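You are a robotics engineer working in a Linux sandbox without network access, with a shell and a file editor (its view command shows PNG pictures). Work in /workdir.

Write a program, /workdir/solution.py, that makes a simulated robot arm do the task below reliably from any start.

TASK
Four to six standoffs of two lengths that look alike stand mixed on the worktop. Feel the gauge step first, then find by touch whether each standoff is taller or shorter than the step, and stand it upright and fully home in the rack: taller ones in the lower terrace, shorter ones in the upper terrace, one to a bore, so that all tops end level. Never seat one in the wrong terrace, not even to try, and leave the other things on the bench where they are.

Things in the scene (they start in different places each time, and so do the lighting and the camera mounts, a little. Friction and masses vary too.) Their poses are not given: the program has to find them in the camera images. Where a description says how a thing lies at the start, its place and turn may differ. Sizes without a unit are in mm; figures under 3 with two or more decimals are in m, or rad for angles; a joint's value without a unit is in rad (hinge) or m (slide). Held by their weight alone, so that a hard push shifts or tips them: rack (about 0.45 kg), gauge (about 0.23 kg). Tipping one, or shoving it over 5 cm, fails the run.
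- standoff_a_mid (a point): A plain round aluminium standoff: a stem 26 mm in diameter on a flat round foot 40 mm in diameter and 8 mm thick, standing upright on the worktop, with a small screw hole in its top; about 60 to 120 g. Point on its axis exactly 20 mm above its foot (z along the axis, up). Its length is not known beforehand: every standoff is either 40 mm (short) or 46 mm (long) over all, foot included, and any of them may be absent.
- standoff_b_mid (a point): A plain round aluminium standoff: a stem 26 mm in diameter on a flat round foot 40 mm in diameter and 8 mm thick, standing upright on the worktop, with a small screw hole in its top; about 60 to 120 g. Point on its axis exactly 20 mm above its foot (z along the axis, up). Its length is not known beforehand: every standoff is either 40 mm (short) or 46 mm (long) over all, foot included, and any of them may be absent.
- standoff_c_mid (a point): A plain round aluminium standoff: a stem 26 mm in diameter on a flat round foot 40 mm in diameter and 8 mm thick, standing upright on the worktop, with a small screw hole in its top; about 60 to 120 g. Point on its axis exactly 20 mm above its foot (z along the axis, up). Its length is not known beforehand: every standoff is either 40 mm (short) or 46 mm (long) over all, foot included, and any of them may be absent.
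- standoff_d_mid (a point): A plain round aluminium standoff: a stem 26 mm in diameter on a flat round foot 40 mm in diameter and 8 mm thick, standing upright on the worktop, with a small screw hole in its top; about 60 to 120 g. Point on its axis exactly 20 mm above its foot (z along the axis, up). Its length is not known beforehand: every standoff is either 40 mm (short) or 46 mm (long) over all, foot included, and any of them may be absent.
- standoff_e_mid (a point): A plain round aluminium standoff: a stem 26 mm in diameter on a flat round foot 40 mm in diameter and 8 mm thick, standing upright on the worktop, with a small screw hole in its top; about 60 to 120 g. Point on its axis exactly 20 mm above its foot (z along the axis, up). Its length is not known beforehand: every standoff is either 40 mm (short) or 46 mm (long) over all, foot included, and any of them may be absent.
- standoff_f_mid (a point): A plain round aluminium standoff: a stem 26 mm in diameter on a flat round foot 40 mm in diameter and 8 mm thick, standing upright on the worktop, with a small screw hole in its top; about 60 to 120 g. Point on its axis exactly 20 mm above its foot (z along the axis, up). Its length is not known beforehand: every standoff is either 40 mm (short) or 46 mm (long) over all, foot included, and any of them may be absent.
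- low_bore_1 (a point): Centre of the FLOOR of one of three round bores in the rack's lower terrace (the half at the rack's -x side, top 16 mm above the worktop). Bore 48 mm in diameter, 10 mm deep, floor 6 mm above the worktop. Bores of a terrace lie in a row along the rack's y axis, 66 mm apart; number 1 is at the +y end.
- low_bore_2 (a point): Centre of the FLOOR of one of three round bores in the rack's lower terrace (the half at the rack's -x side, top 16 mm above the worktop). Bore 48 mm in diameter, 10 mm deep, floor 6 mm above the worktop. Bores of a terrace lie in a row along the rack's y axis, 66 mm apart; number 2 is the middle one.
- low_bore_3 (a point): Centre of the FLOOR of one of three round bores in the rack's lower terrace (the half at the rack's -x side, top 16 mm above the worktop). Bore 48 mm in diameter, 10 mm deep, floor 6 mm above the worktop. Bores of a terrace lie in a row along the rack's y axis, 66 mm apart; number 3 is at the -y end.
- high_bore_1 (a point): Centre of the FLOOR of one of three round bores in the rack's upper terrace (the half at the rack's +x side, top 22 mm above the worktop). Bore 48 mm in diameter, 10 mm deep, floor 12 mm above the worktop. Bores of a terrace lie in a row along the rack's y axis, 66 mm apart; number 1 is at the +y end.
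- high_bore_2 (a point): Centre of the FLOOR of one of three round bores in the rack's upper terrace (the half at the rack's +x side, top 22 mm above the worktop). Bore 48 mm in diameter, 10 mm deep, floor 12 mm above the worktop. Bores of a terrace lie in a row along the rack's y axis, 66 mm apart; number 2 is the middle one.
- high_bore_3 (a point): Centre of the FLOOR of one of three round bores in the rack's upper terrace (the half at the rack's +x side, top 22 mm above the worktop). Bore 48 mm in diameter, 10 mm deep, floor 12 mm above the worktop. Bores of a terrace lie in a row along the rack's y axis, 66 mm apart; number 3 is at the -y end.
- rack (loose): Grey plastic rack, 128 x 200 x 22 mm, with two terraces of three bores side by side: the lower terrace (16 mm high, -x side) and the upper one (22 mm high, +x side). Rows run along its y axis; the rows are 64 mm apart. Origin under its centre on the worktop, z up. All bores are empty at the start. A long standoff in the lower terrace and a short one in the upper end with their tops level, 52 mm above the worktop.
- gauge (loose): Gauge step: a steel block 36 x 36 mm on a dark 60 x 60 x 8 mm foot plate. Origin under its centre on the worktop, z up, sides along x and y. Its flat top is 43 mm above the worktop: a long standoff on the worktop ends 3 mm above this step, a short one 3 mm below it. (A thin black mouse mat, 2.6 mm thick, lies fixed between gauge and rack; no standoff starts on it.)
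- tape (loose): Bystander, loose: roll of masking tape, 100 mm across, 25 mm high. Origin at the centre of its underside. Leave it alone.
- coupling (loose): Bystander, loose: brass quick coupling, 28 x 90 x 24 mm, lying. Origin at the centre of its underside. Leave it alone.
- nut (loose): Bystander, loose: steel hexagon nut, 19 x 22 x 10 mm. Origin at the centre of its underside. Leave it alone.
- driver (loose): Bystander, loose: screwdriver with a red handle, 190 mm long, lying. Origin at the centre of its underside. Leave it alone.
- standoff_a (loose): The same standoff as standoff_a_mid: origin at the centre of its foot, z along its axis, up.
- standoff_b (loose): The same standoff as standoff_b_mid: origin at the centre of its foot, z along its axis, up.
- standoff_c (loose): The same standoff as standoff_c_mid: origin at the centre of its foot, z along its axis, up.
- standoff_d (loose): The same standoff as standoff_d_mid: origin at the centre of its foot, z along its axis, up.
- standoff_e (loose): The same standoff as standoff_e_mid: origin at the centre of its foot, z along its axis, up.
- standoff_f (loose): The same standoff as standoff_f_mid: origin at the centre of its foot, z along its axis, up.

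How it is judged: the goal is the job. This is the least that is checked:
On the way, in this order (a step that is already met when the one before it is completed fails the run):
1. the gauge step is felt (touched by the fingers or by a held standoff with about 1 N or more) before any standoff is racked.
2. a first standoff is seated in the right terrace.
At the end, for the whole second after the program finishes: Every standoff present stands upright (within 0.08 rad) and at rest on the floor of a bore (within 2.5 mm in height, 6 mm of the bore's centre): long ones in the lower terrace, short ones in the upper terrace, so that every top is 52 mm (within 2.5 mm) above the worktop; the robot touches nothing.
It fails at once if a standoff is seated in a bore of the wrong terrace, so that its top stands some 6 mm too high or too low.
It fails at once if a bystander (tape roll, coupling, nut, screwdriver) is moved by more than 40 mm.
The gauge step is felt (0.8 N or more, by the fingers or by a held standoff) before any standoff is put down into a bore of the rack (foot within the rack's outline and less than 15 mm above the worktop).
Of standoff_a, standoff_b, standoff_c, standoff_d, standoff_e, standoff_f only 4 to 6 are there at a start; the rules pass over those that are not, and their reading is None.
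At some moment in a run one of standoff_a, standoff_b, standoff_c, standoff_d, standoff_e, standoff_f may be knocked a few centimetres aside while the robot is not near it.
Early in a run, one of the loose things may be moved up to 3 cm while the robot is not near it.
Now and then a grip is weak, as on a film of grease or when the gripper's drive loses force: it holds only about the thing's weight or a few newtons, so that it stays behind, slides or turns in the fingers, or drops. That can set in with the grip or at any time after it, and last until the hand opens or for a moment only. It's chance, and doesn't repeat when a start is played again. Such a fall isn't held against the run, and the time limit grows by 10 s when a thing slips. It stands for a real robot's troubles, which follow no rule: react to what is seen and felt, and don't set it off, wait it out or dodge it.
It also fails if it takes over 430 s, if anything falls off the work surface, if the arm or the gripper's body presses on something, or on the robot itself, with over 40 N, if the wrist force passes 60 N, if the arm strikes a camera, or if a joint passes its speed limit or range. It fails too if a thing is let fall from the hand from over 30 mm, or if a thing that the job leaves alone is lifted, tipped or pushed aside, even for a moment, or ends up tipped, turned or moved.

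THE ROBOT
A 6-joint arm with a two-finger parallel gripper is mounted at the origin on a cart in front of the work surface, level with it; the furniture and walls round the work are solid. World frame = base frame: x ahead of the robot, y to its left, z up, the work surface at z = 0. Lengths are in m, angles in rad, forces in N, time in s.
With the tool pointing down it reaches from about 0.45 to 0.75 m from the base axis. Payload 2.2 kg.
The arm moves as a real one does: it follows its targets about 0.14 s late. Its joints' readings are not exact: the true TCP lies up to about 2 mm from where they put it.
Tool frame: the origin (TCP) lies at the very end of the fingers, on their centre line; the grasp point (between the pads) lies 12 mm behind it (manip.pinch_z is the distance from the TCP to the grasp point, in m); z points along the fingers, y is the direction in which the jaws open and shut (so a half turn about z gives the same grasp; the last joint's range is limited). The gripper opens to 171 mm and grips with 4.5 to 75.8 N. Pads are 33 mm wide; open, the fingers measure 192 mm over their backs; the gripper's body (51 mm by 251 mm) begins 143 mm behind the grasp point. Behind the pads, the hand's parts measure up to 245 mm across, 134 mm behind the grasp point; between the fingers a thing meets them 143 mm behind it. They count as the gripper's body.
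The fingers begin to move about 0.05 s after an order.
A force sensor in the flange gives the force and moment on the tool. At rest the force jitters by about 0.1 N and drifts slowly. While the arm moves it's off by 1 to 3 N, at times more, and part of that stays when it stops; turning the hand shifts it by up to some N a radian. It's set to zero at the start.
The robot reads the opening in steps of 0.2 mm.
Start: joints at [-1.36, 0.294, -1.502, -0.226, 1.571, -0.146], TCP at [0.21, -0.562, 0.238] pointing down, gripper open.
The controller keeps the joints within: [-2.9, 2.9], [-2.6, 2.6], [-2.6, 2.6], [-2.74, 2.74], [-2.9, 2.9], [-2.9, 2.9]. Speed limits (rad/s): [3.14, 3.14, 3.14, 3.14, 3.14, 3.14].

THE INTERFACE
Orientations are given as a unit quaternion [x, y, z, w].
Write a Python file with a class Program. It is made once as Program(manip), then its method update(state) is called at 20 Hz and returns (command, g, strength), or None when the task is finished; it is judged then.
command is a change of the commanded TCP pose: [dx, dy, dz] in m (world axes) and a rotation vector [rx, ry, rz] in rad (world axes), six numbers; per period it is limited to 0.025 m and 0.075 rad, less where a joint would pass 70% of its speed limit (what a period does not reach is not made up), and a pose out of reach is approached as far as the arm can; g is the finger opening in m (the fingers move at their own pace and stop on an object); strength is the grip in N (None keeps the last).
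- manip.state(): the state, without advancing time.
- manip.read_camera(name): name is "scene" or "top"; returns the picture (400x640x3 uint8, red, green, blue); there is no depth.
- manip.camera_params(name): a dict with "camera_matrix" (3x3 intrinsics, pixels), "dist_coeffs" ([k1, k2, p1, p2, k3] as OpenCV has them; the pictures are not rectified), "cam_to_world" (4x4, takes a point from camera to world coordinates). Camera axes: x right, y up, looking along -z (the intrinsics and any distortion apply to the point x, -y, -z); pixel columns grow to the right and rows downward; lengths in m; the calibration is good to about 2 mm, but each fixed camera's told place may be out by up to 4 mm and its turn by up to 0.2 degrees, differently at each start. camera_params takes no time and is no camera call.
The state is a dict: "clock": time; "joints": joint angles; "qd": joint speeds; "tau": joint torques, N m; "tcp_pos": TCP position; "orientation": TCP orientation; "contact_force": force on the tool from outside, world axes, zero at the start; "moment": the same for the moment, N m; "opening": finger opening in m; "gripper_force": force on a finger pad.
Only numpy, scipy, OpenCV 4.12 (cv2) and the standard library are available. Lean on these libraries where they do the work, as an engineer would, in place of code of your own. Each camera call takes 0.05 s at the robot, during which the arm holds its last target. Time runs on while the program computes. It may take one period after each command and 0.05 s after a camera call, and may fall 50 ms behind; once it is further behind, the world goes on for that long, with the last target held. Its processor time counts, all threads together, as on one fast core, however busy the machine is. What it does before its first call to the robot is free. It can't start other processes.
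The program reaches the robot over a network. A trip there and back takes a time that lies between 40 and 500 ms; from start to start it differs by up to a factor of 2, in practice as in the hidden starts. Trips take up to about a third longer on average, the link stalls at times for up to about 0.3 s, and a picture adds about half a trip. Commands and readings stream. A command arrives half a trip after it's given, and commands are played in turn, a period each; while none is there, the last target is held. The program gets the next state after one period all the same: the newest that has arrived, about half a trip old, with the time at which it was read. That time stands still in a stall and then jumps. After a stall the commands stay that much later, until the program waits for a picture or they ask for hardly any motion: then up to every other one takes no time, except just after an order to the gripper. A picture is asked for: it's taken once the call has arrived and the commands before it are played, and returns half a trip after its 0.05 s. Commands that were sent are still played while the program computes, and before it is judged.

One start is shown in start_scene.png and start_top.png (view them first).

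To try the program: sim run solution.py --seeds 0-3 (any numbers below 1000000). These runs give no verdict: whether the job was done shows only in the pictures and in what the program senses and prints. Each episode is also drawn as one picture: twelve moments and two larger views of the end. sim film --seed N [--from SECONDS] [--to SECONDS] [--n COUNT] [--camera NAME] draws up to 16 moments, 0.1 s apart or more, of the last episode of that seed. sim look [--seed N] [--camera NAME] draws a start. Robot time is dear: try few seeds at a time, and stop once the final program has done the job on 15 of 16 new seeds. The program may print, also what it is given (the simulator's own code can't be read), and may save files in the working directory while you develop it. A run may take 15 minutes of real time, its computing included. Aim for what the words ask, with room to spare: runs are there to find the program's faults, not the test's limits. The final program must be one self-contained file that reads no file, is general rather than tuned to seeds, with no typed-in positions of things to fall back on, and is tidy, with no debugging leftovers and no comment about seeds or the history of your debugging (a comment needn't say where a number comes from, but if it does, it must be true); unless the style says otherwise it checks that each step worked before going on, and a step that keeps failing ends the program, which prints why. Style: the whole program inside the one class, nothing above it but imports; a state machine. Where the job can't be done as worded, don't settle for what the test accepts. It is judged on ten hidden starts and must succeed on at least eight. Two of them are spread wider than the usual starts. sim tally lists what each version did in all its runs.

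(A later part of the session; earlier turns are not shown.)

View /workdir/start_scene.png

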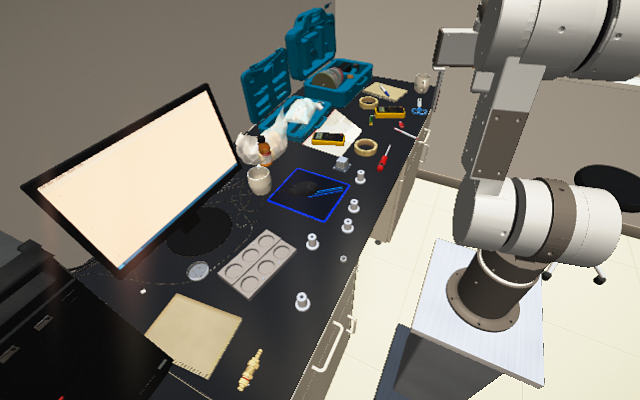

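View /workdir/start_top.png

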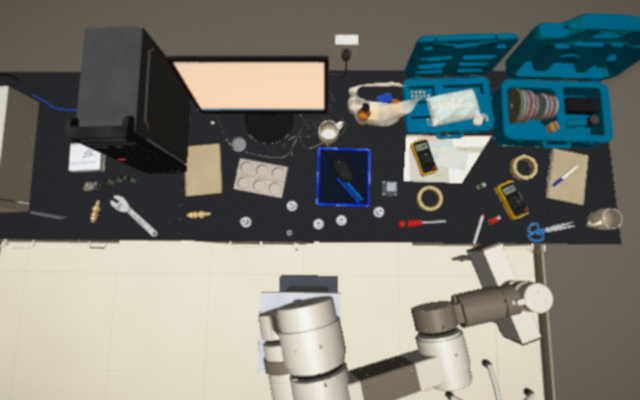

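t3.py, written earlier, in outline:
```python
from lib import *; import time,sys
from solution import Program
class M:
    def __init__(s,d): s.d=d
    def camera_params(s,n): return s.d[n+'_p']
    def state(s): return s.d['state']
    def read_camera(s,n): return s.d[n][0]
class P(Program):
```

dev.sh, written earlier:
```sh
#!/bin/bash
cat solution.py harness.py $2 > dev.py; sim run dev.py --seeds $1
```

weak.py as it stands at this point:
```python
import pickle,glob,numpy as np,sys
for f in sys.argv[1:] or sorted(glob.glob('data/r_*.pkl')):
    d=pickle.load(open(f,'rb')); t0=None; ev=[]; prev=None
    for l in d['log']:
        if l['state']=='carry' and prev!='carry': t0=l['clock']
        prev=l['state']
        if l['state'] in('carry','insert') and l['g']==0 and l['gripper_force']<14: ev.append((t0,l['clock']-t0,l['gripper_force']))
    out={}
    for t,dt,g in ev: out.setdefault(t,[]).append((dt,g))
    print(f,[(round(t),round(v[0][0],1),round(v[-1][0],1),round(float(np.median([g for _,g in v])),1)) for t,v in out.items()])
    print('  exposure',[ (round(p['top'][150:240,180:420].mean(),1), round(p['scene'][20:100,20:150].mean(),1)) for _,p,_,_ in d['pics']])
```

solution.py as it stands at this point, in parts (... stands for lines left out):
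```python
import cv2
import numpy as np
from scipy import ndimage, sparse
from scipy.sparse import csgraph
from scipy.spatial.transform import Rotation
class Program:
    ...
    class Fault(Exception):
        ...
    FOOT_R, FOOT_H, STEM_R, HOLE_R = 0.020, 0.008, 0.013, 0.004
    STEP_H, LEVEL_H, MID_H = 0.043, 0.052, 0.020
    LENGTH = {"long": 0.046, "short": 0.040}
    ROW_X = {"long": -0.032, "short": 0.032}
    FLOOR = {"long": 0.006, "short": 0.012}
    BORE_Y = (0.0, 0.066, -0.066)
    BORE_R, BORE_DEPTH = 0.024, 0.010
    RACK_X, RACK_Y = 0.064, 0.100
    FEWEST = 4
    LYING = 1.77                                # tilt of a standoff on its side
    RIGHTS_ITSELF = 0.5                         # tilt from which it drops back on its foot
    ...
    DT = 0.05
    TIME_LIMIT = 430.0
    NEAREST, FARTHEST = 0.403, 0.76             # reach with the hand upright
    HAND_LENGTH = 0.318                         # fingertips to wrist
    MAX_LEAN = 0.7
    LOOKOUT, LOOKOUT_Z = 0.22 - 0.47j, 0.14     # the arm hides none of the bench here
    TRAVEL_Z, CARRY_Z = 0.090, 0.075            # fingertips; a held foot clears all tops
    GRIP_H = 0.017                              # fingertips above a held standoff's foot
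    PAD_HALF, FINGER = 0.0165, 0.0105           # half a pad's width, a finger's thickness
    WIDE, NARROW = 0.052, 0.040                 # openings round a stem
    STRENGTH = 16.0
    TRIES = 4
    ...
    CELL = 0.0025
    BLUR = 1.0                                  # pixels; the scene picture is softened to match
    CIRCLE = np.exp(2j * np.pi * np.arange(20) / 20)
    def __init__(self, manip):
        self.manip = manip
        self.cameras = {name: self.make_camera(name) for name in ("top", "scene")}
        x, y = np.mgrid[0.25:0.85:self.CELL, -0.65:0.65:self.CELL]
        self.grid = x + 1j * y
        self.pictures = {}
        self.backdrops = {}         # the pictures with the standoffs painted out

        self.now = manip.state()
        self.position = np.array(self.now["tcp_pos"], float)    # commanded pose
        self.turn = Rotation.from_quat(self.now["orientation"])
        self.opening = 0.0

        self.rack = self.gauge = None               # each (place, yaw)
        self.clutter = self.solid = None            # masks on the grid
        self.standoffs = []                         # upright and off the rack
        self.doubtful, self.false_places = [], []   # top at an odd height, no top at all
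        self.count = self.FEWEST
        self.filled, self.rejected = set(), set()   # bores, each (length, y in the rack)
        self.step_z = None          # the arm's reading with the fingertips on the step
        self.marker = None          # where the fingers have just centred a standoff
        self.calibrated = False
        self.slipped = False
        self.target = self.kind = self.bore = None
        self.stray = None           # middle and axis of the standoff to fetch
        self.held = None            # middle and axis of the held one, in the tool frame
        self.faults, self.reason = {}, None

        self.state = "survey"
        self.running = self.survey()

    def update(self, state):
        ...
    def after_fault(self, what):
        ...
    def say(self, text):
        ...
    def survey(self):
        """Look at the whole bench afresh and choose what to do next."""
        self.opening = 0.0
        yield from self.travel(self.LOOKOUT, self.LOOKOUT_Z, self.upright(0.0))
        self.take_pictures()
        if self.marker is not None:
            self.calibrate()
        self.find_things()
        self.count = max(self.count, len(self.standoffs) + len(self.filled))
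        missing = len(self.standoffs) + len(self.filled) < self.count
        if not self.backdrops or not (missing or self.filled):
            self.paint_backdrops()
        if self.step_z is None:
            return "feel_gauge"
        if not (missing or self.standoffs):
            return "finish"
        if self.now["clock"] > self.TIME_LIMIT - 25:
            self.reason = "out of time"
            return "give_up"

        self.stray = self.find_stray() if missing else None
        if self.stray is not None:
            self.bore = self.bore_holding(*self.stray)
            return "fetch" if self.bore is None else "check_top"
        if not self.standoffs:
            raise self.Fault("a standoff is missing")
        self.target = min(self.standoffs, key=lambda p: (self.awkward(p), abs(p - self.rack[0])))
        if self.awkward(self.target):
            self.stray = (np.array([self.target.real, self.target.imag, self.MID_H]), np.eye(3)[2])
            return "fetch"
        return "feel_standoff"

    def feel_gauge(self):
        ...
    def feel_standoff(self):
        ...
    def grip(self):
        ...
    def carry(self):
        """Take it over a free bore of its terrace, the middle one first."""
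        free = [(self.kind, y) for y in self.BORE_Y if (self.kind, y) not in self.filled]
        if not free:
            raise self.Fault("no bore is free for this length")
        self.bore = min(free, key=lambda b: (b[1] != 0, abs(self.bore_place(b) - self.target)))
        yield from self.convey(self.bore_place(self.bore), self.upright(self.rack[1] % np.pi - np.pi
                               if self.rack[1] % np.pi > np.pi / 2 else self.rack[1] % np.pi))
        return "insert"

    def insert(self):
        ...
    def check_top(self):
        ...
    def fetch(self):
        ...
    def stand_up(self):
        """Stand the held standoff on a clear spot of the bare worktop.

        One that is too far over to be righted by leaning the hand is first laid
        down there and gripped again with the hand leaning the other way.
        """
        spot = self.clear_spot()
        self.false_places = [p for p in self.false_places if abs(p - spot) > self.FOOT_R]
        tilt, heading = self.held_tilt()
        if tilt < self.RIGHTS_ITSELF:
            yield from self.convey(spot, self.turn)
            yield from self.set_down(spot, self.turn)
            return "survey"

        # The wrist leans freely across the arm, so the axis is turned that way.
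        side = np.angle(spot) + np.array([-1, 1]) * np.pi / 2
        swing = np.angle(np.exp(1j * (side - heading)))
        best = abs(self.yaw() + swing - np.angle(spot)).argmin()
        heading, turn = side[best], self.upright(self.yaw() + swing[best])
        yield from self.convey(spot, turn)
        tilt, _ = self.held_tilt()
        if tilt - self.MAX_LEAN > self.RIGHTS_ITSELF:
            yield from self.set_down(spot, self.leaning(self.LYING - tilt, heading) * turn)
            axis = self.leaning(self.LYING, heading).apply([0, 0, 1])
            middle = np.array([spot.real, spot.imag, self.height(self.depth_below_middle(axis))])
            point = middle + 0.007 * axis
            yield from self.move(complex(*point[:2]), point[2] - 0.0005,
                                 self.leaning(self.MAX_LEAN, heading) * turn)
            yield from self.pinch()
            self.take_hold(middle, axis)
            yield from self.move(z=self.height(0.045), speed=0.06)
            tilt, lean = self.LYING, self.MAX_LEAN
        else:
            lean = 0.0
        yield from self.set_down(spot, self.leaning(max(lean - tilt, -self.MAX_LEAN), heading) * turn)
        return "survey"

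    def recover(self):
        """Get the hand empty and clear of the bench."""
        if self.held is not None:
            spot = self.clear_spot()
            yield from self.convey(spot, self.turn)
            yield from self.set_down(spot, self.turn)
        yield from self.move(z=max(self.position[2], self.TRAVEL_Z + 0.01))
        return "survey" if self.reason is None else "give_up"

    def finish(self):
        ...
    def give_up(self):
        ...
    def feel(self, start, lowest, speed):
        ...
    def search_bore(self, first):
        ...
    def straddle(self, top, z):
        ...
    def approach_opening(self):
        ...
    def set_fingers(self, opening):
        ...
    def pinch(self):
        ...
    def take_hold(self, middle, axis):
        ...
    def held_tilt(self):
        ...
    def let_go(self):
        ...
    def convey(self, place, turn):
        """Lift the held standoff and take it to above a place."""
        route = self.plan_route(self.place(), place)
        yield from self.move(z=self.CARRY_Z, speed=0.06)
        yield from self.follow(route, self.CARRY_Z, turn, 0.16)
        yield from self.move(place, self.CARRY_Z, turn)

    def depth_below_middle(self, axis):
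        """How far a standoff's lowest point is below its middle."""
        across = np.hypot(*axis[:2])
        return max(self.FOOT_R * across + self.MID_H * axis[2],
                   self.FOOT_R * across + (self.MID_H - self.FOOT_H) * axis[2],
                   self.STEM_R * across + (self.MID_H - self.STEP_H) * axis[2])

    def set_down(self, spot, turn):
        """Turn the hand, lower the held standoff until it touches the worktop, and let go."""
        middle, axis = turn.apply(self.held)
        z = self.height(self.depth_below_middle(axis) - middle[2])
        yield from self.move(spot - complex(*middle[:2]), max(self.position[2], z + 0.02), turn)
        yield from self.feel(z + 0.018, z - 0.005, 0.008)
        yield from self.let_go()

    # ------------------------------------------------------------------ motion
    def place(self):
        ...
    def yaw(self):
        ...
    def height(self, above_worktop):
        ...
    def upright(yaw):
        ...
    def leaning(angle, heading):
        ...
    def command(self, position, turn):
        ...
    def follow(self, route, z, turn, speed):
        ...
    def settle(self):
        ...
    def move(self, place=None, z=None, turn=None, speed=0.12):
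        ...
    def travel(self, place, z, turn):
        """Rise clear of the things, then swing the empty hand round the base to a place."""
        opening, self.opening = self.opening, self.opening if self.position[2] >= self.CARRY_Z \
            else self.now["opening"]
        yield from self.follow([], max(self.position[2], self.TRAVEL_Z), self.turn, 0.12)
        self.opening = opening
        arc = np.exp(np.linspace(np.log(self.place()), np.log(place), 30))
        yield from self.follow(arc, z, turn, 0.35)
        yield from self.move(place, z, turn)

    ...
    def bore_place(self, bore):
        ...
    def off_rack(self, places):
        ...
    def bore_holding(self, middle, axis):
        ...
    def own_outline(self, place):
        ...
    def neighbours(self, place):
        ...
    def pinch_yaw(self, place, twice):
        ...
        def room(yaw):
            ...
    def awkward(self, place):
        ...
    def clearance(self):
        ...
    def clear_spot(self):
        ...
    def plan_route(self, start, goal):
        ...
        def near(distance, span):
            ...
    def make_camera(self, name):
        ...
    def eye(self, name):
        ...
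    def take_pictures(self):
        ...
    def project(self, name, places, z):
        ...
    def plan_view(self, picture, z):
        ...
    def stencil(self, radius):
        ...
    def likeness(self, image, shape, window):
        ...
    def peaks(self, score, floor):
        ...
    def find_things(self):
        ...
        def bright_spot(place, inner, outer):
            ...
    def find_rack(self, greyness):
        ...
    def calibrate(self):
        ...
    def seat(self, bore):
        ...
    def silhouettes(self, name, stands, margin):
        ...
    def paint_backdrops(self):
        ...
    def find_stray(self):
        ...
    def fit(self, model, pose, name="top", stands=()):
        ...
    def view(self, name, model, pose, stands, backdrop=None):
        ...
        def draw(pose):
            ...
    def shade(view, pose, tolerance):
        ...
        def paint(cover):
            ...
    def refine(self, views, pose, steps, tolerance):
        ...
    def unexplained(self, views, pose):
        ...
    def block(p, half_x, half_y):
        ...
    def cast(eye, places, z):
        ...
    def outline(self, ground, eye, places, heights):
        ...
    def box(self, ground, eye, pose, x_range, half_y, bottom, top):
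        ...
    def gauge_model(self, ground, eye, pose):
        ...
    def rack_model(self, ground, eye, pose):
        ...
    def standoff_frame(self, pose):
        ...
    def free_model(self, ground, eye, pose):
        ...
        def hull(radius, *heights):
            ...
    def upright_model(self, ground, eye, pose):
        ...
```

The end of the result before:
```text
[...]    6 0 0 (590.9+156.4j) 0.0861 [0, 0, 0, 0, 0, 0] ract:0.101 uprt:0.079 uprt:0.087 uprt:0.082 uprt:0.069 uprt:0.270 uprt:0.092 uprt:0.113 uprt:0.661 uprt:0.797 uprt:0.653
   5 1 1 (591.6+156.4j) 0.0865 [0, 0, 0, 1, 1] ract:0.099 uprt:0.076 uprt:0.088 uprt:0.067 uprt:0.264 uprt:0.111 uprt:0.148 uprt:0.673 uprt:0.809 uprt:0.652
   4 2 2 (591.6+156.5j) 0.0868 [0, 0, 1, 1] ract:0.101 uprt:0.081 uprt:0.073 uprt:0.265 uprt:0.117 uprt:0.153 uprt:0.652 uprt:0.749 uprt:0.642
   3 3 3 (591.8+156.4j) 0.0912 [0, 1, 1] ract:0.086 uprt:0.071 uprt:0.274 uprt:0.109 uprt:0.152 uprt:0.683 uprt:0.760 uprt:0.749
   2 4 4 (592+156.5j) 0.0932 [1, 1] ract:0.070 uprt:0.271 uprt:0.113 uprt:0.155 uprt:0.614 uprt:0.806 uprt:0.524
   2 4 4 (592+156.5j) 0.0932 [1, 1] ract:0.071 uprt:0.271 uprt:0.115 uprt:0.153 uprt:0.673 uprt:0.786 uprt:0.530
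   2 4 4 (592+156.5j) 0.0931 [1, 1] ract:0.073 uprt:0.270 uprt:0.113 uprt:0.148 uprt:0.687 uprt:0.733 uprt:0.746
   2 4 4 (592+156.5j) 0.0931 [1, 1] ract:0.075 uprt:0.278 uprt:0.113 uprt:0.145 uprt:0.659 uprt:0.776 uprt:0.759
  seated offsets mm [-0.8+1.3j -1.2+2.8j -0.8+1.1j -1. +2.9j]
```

```bash
cd /workdir; cat > t4.py <<'E'
from t3 import *
d=load()[0]
for f in sys.argv[1:] or sorted(glob.glob('data/r_*.pkl')):
    r=pickle.load(open(f,'rb')); d=dict(d,**{n+'_p':r['params'][n] for n in r['params']}); p=P(M(d)); p.dbg=[]; print(f)
    L=r['log']; rel=[complex(*a['cmd'][:2]) for a,b in zip(L,L[1:]) if a['state']=='insert' and b['state']=='check_top']
    t,pic,sh,fl=r['pics'][-1]; p.pictures=pic; p.rack=r['rack']; p.filled=set(fl)
    for n in sh: p.cameras[n]['shift']=sh[n]
    known=[p.seat(b) for b in p.filled]; res={}
    for n in ('top','scene'):
        rp,_=p.fit(p.rack_model,[r['rack'][0].real,r['rack'][0].imag,r['rack'][1]],n,known); p.rack=(complex(*rp[:2]),rp[2])
        for b in sorted(p.filled):
            c=p.bore_place(b); z=p.FLOOR[b[0]]; p.STEP_H=p.LENGTH[b[0]]
            model=lambda g,e,q:p.rack_model(g,e,rp)+p.free_model(g,e,np.array([*q,z+.02,0,0]))
            v=p.view(n,model,[c.real,c.imag],[]) 
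            m=p.silhouettes(n,[p.seat(b)],0.004)
            sub=lambda g,e,q:p.free_model(g,e,np.array([*q,z+.02,0,0]))
            def both(g,e,q):
                top=z+.01; rim=abs(g-complex(p.cast(e,c,top)))-.024*e[2]/(e[2]-top); flo=abs(g-complex(p.cast(e,c,z)))-.024*e[2]/(e[2]-z)
                F=sub(g,e,q); return [rim,np.maximum(rim,flo),np.maximum(F[0],rim),np.maximum(F[1],rim),*F[2:]]
            v=p.view(n,both,[c.real,c.imag],[])
            q,_=p.refine([v],[c.real,c.imag],[3e-4]*2,10); res.setdefault(b,[]).append((complex(*q)-c)*1e3)
    for b in res: print('  ',b,np.round(res[b],1))
E
python3 t4.py
```

```text
data/r_1799222993569.pkl
   ('long', -0.066) [-1.3-0.8j -0.1+0.7j]
   ('long', 0.0) [-1.4-0.8j -0.3-0.1j]
   ('long', 0.066) [-0.8-0.9j -0.1-0.1j]
   ('short', -0.066) [-1.4-0.9j -0.6+1.2j]
   ('short', 0.0) [-0.7-1.j -0.1+0.j]
   ('short', 0.066) [-0.7-1.j -0.4-0.j]
data/r_1799223171939.pkl
   ('long', 0.0) [-1.2-0.5j -1.2-0.4j]
data/r_1799223171961.pkl
   ('long', -0.066) [-2.-0.1j -1.+0.8j]
   ('long', 0.0) [-0.7-0.4j -0.3+0.5j]
   ('long', 0.066) [-1.6-0.2j -1.2+0.7j]
   ('short', -0.066) [-1.3+0.3j -0.7+1.j ]
   ('short', 0.0) [-1.8-0.j  -1.3+0.9j]
data/r_1799223171977.pkl
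   ('long', -0.066) [-1.9-0.2j -1.5+0.6j]
   ('long', 0.0) [-1.7-0.7j -1.3-0.1j]
   ('long', 0.066) [-0.6-0.7j -0.2-0.j ]
   ('short', -0.066) [-1.7-0.3j -1.4+0.6j]
   ('short', 0.0) [-1.8-0.4j -1.4-0.1j]
   ('short', 0.066) [-1.8-1.1j -1.2-0.1j]
data/r_1799223171994.pkl
   ('long', -0.066) [-1.2-0.5j -1.1+2.7j]
   ('long', 0.0) [-1.2-0.4j -0.7+1.1j]
   ('short', -0.066) [-0.4-0.2j -1.3+2.8j]
   ('short', 0.0) [-0.3+0.1j -0.8+1.5j]
```

```bash
cd /workdir; python3 - <<'E'
s=open('solution.py').read()
def rep(a,b):
    global s
    assert s.count(a)==1,(s.count(a),a); s=s.replace(a,b)
rep('''        opening, self.opening = self.opening, self.opening if self.position[2] >= self.CARRY_Z \\
            else self.now["opening"]
        yield from self.follow([], max(self.position[2], self.TRAVEL_Z), self.turn, 0.12)
        self.opening = opening
''','''        yield from self.follow([], max(self.position[2], self.TRAVEL_Z), self.turn, 0.12)
        self.opening = 0.0
''')
rep('''        self.opening = 0.0
        yield from self.travel(self.LOOKOUT''','''        yield from self.travel(self.LOOKOUT''')
rep('''then swing the empty hand round the base to a place."""''','''then shut the empty hand and swing it to a place."""''')
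rep('''        yield from self.convey(self.bore_place(self.bore), self.upright(self.rack[1] % np.pi - np.pi
                               if self.rack[1] % np.pi > np.pi / 2 else self.rack[1] % np.pi))
''','''        yield from self.convey(self.bore_place(self.bore), self.upright(0.0))
''')
a=s.index('        spot = self.clear_spot()\n        self.false_places'); b=s.index('    def recover(self)')
s=s[:a]+'''        tilt, heading = self.held_tilt()
        if tilt < self.RIGHTS_ITSELF:
            yield from self.put_aside()
            return "survey"

        # The wrist leans freely across the arm, so the axis is turned that way.
        spot = self.clear_spot()
        side = np.angle(spot) + np.copysign(np.pi / 2, np.sin(heading - np.angle(spot)))
        turn = self.upright(self.yaw() + side - heading)
        yield from self.convey(spot, turn)
        tilt, lean = self.held_tilt()[0], 0.0
        if tilt - self.MAX_LEAN > self.RIGHTS_ITSELF:
            yield from self.set_down(spot, self.leaning(self.LYING - tilt, side) * turn)
            tilt, lean = self.LYING, self.MAX_LEAN
            axis = self.leaning(tilt, side).apply([0, 0, 1])
            middle = np.array([spot.real, spot.imag, self.height(self.depth_below_middle(axis))])
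            point = middle + 0.007 * axis
            yield from self.move(complex(*point[:2]), point[2], self.leaning(lean, side) * turn)
            yield from self.pinch()
            self.take_hold(middle, axis)
            yield from self.move(z=self.height(0.05), speed=0.06)
        yield from self.set_down(spot, self.leaning(max(lean - tilt, -self.MAX_LEAN), side) * turn)
        yield from self.move(z=self.TRAVEL_Z)
        return "survey"

'''+s[b:]
rep('''            spot = self.clear_spot()
            yield from self.convey(spot, self.turn)
            yield from self.set_down(spot, self.turn)
''','''            yield from self.put_aside()
''')
rep('''    def depth_below_middle(''','''    def put_aside(self):
        spot = self.clear_spot()
        turn = Rotation.from_euler("z", np.angle(spot / self.place())) * self.turn
        yield from self.convey(spot, turn)
        yield from self.set_down(spot, turn)
        yield from self.move(z=self.TRAVEL_Z)

    def depth_below_middle(''')
rep('''        yield from self.feel(z + 0.018, z - 0.005, 0.008)
        yield from self.let_go()
''','''        yield from self.feel(z + 0.018, z - 0.005, 0.008)
        yield from self.let_go()
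        self.false_places = [p for p in self.false_places if abs(p - spot) > 2 * self.FOOT_R]
''')
open('solution.py','w').write(s)
E
cat > inj_drop.py <<'E'

_H = Program
class Program(_H):
    "lets go at a random moment of the carry, several times"
    TIME_LIMIT = 425
    def __init__(s, m):
        super().__init__(m); s.rng=np.random.default_rng(); s.left=5; s.at=None; s.open_for=0
    def after_fault(s, w):
        if 'slipped' in w: s.faults.pop(w,None)
        return super().after_fault(w)
    def carry(s):
        if s.left>0: s.left-=1; s.at=s.now['clock']+s.rng.uniform(2.0,4.5)
        return (yield from super().carry())
    def update(s, st):
        out=super().update(st)
        if out is None: return None
        if s.at and st['clock']>s.at:
            s.at=None; s.open_for=10; s.say('INJECT drop at %s'%(s.position*1e3).round())
        if s.open_for:
            s.open_for-=1; return out[0],0.0275,out[2]
        return out
E
cat > inj_lay.py <<'E'

_H = Program
class Program(_H):
    "topples the standoff on the worktop, several times"
    def __init__(s, m):
        super().__init__(m); s.rng=np.random.default_rng(); s.left=3
    def carry(s):
        if s.left==0: return (yield from super().carry())
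        s.left-=1
        spot=s.clear_spot()
        yield from s.convey(spot,s.upright(np.angle(spot)+np.pi/2*s.rng.choice([-1,1])))
        h=np.angle(spot)+s.rng.uniform(-1.7,1.7)
        yield from s.set_down(spot,s.leaning(1.0,h)*s.upright(h if abs(h-s.yaw())<np.pi/2 else h+np.pi))
        s.say('INJECT toppled at %s heading %.2f'%(np.round(spot,3),h)); s.slipped=True
        yield from s.move(z=.11)
        return 'survey'
E
time ./dev.sh 5-6 inj_drop.py; time ./dev.sh 1,7 inj_lay.py
```

```text
seed 5: stopped at 123.96 s: the force at the wrist passed 60 N (123.96 s, 4.17 s of it while the program computed)
  peaks (forces smoothed over 0.04 s; joint_speed as a share of its limit): {'wrist_N': 61.34, 'joint_speed': 0.34}
  printed:
    data/r_1799223805490.pkl
      11.5 s  gauge step felt at 43.3 mm
      21.3 s  top +2.9 mm from the step: long
      33.5 s  cameras shifted by -1.2, +0.4 mm
      40.6 s  top +2.9 mm from the step: long
      51.8 s  INJECT drop at [564. 130.  49.]
      53.6 s  insert: the standoff slipped from the fingers
      58.1 s  DBG stray [ 0.5649  0.1293  0.0263  0.0172 -0.0273] [np.float64(0.517), np.float64(0.083), np.float64(0.083), np.float64(0.506)]
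      67.4 s  seated, top -0.0 mm from level
      81.7 s  top -3.0 mm from the step: short
      92.5 s  INJECT drop at [627. 118.  75.]
      93.5 s  insert: the standoff slipped from the fingers
      98.3 s  DBG stray [ 0.6287  0.0911  0.0331 -0.0514 -1.3375] [np.float64(0.34), np.float64(0.196), np.float64(0.202), np.float64(0.203)]
      98.3 s  fetching a standoff tilted by 1.34 rad to a clear spot
seed 6: ran (418.08 s, 8.7 s of it while the program computed)
  peaks (forces smoothed over 0.04 s; joint_speed as a share of its limit): {'wrist_N': 29.1, 'joint_speed': 0.34}
  printed:
    data/r_1799223805476.pkl
      12.0 s  gauge step felt at 43.3 mm
      22.5 s  top +2.9 mm from the step: long
      35.5 s  cameras shifted by +0.3, +1.1 mm
      42.9 s  top +2.9 mm from the step: long
      55.2 s  INJECT drop at [554. 176.  71.]
      56.2 s  insert: the standoff slipped from the fingers
      61.2 s  DBG stray [ 0.5649  0.125   0.0152 -0.3874 -0.1146] [np.float64(0.264), np.float64(0.256), np.float64(0.269), np.float64(0.269)]
      61.2 s  fetching a standoff tilted by 0.40 rad to a clear spot
      72.1 s  fetch: the fingers do not get round the stem
      77.4 s  DBG stray [ 0.5518  0.1215  0.0264 -0.0289 -1.7383] [np.float64(0.239), np.float64(0.242), np.float64(0.24), np.float64(0.285)]
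      77.4 s  fetching a standoff tilted by 1.74 rad to a clear spot
     130.5 s  top +2.9 mm from the step: long
     142.3 s  INJECT drop at [555. 176.  49.]
     157.9 s  seated, top -0.1 mm from level
     173.5 s  top -3.1 mm from the step: short
     185.2 s  INJECT drop at [491.  52.  75.]
     186.4 s  carry: the standoff slipped from the fingers
     191.1 s  DBG stray [ 0.4805 -0.0148  0.0177 -0.6004 -1.6613] [np.float64(0.016), np.float64(0.064), np.float64(0.09), np.float64(0.064)]
     191.1 s  fetching a standoff tilted by 1.77 rad to a clear spot
     245.6 s  top -3.1 mm from the step: short
     255.5 s  INJECT drop at [509.  31.  75.]
     256.6 s  carry: the standoff slipped from the fingers
     261.1 s  DBG stray [ 0.5111 -0.0384  0.0185 -0.8273 -1.5492] [np.float64(0.016), np.float64(0.016), np.float64(0.063), np.float64(0.059)]
     261.1 s  fetching a standoff tilted by 1.76 rad to a clear spot
     315.1 s  top -3.1 mm from the step: short
     325.6 s  INJECT drop at [596.  30.  75.]
     326.8 s  carry: the standoff slipped from the fingers
     331.8 s  DBG stray [ 0.5925 -0.0319  0.0187 -0.9705 -1.4419] [np.float64(0.022), np.float64(0.022), np.float64(0.053), np.float64(0.053)]
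     331.8 s  fetching a standoff tilted by 1.74 rad to a clear spot
     386.0 s  top -3.1 mm from the step: short
     410.7 s  seated, top -0.1 mm from level
     416.4 s  giving up with 2 seated: out of time
seed 5 drawn, picture: /workdir/pics/film_20_5.png
seed 6 drawn, picture: /workdir/pics/film_20_6.png
2 run
seed 1: stopped at 84.86 s: the arm or the gripper's body pressed on something with over 40 N (arm forearm on robot_cart_c0) (84.86 s, 1.88 s of it while the program computed)
  peaks (forces smoothed over 0.04 s; joint_speed as a share of its limit): {'wrist_N': 13.67, 'joint_speed': 0.7}
  printed:
    data/r_1799224055142.pkl
      11.5 s  gauge step felt at 43.3 mm
      22.1 s  top +2.9 mm from the step: long
      35.4 s  cameras shifted by +1.7, -4.4 mm
      43.4 s  top +3.0 mm from the step: long
      62.6 s  carry: the arm does not reach its target
      76.7 s  recover: the arm does not reach its target
      82.5 s  recover: the arm does not reach its target
seed 7: ran (246.45 s, 4.42 s of it while the program computed)
  peaks (forces smoothed over 0.04 s; joint_speed as a share of its limit): {'wrist_N': 20.98, 'joint_speed': 0.68}
  printed:
    data/r_1799224055141.pkl
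      11.2 s  gauge step felt at 43.3 mm
      22.5 s  top -3.1 mm from the step: short
      34.7 s  cameras shifted by +1.4, +1.4 mm
      43.1 s  top -3.1 mm from the step: short
      63.0 s  INJECT toppled at (0.445+0.032j) heading -0.42
      68.0 s  DBG stray [ 0.4522  0.0282  0.0181  1.6126 -0.764 ] [np.float64(0.014), np.float64(0.014), np.float64(0.071), np.float64(0.071)]
      68.0 s  fetching a standoff tilted by 1.78 rad to a clear spot
     121.2 s  top +2.9 mm from the step: long
     141.9 s  INJECT toppled at (0.473+0.2j) heading -0.65
     147.5 s  DBG stray [ 0.4817  0.1933  0.0157  1.3594 -0.9783] [np.float64(0.007), np.float64(0.081), np.float64(0.061), np.float64(0.132)]
     147.5 s  fetching a standoff tilted by 1.67 rad to a clear spot
     200.3 s  top +2.9 mm from the step: long
     220.1 s  carry: the arm does not reach its target
     226.6 s  recover: the arm does not reach its target
     232.7 s  recover: the arm does not reach its target
     238.7 s  recover: the arm does not reach its target
     244.8 s  recover: the arm does not reach its target
     244.9 s  giving up with 0 seated: the arm does not reach its target, 5 times
seed 1 drawn, picture: /workdir/pics/film_22_1.png
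seed 7 drawn, picture: /workdir/pics/film_22_7.png
2 run

real	4m9.788s
user	0m0.024s
sys	0m0.011s

real	2m35.355s
user	0m0.033s
sys	0m0.004s
```

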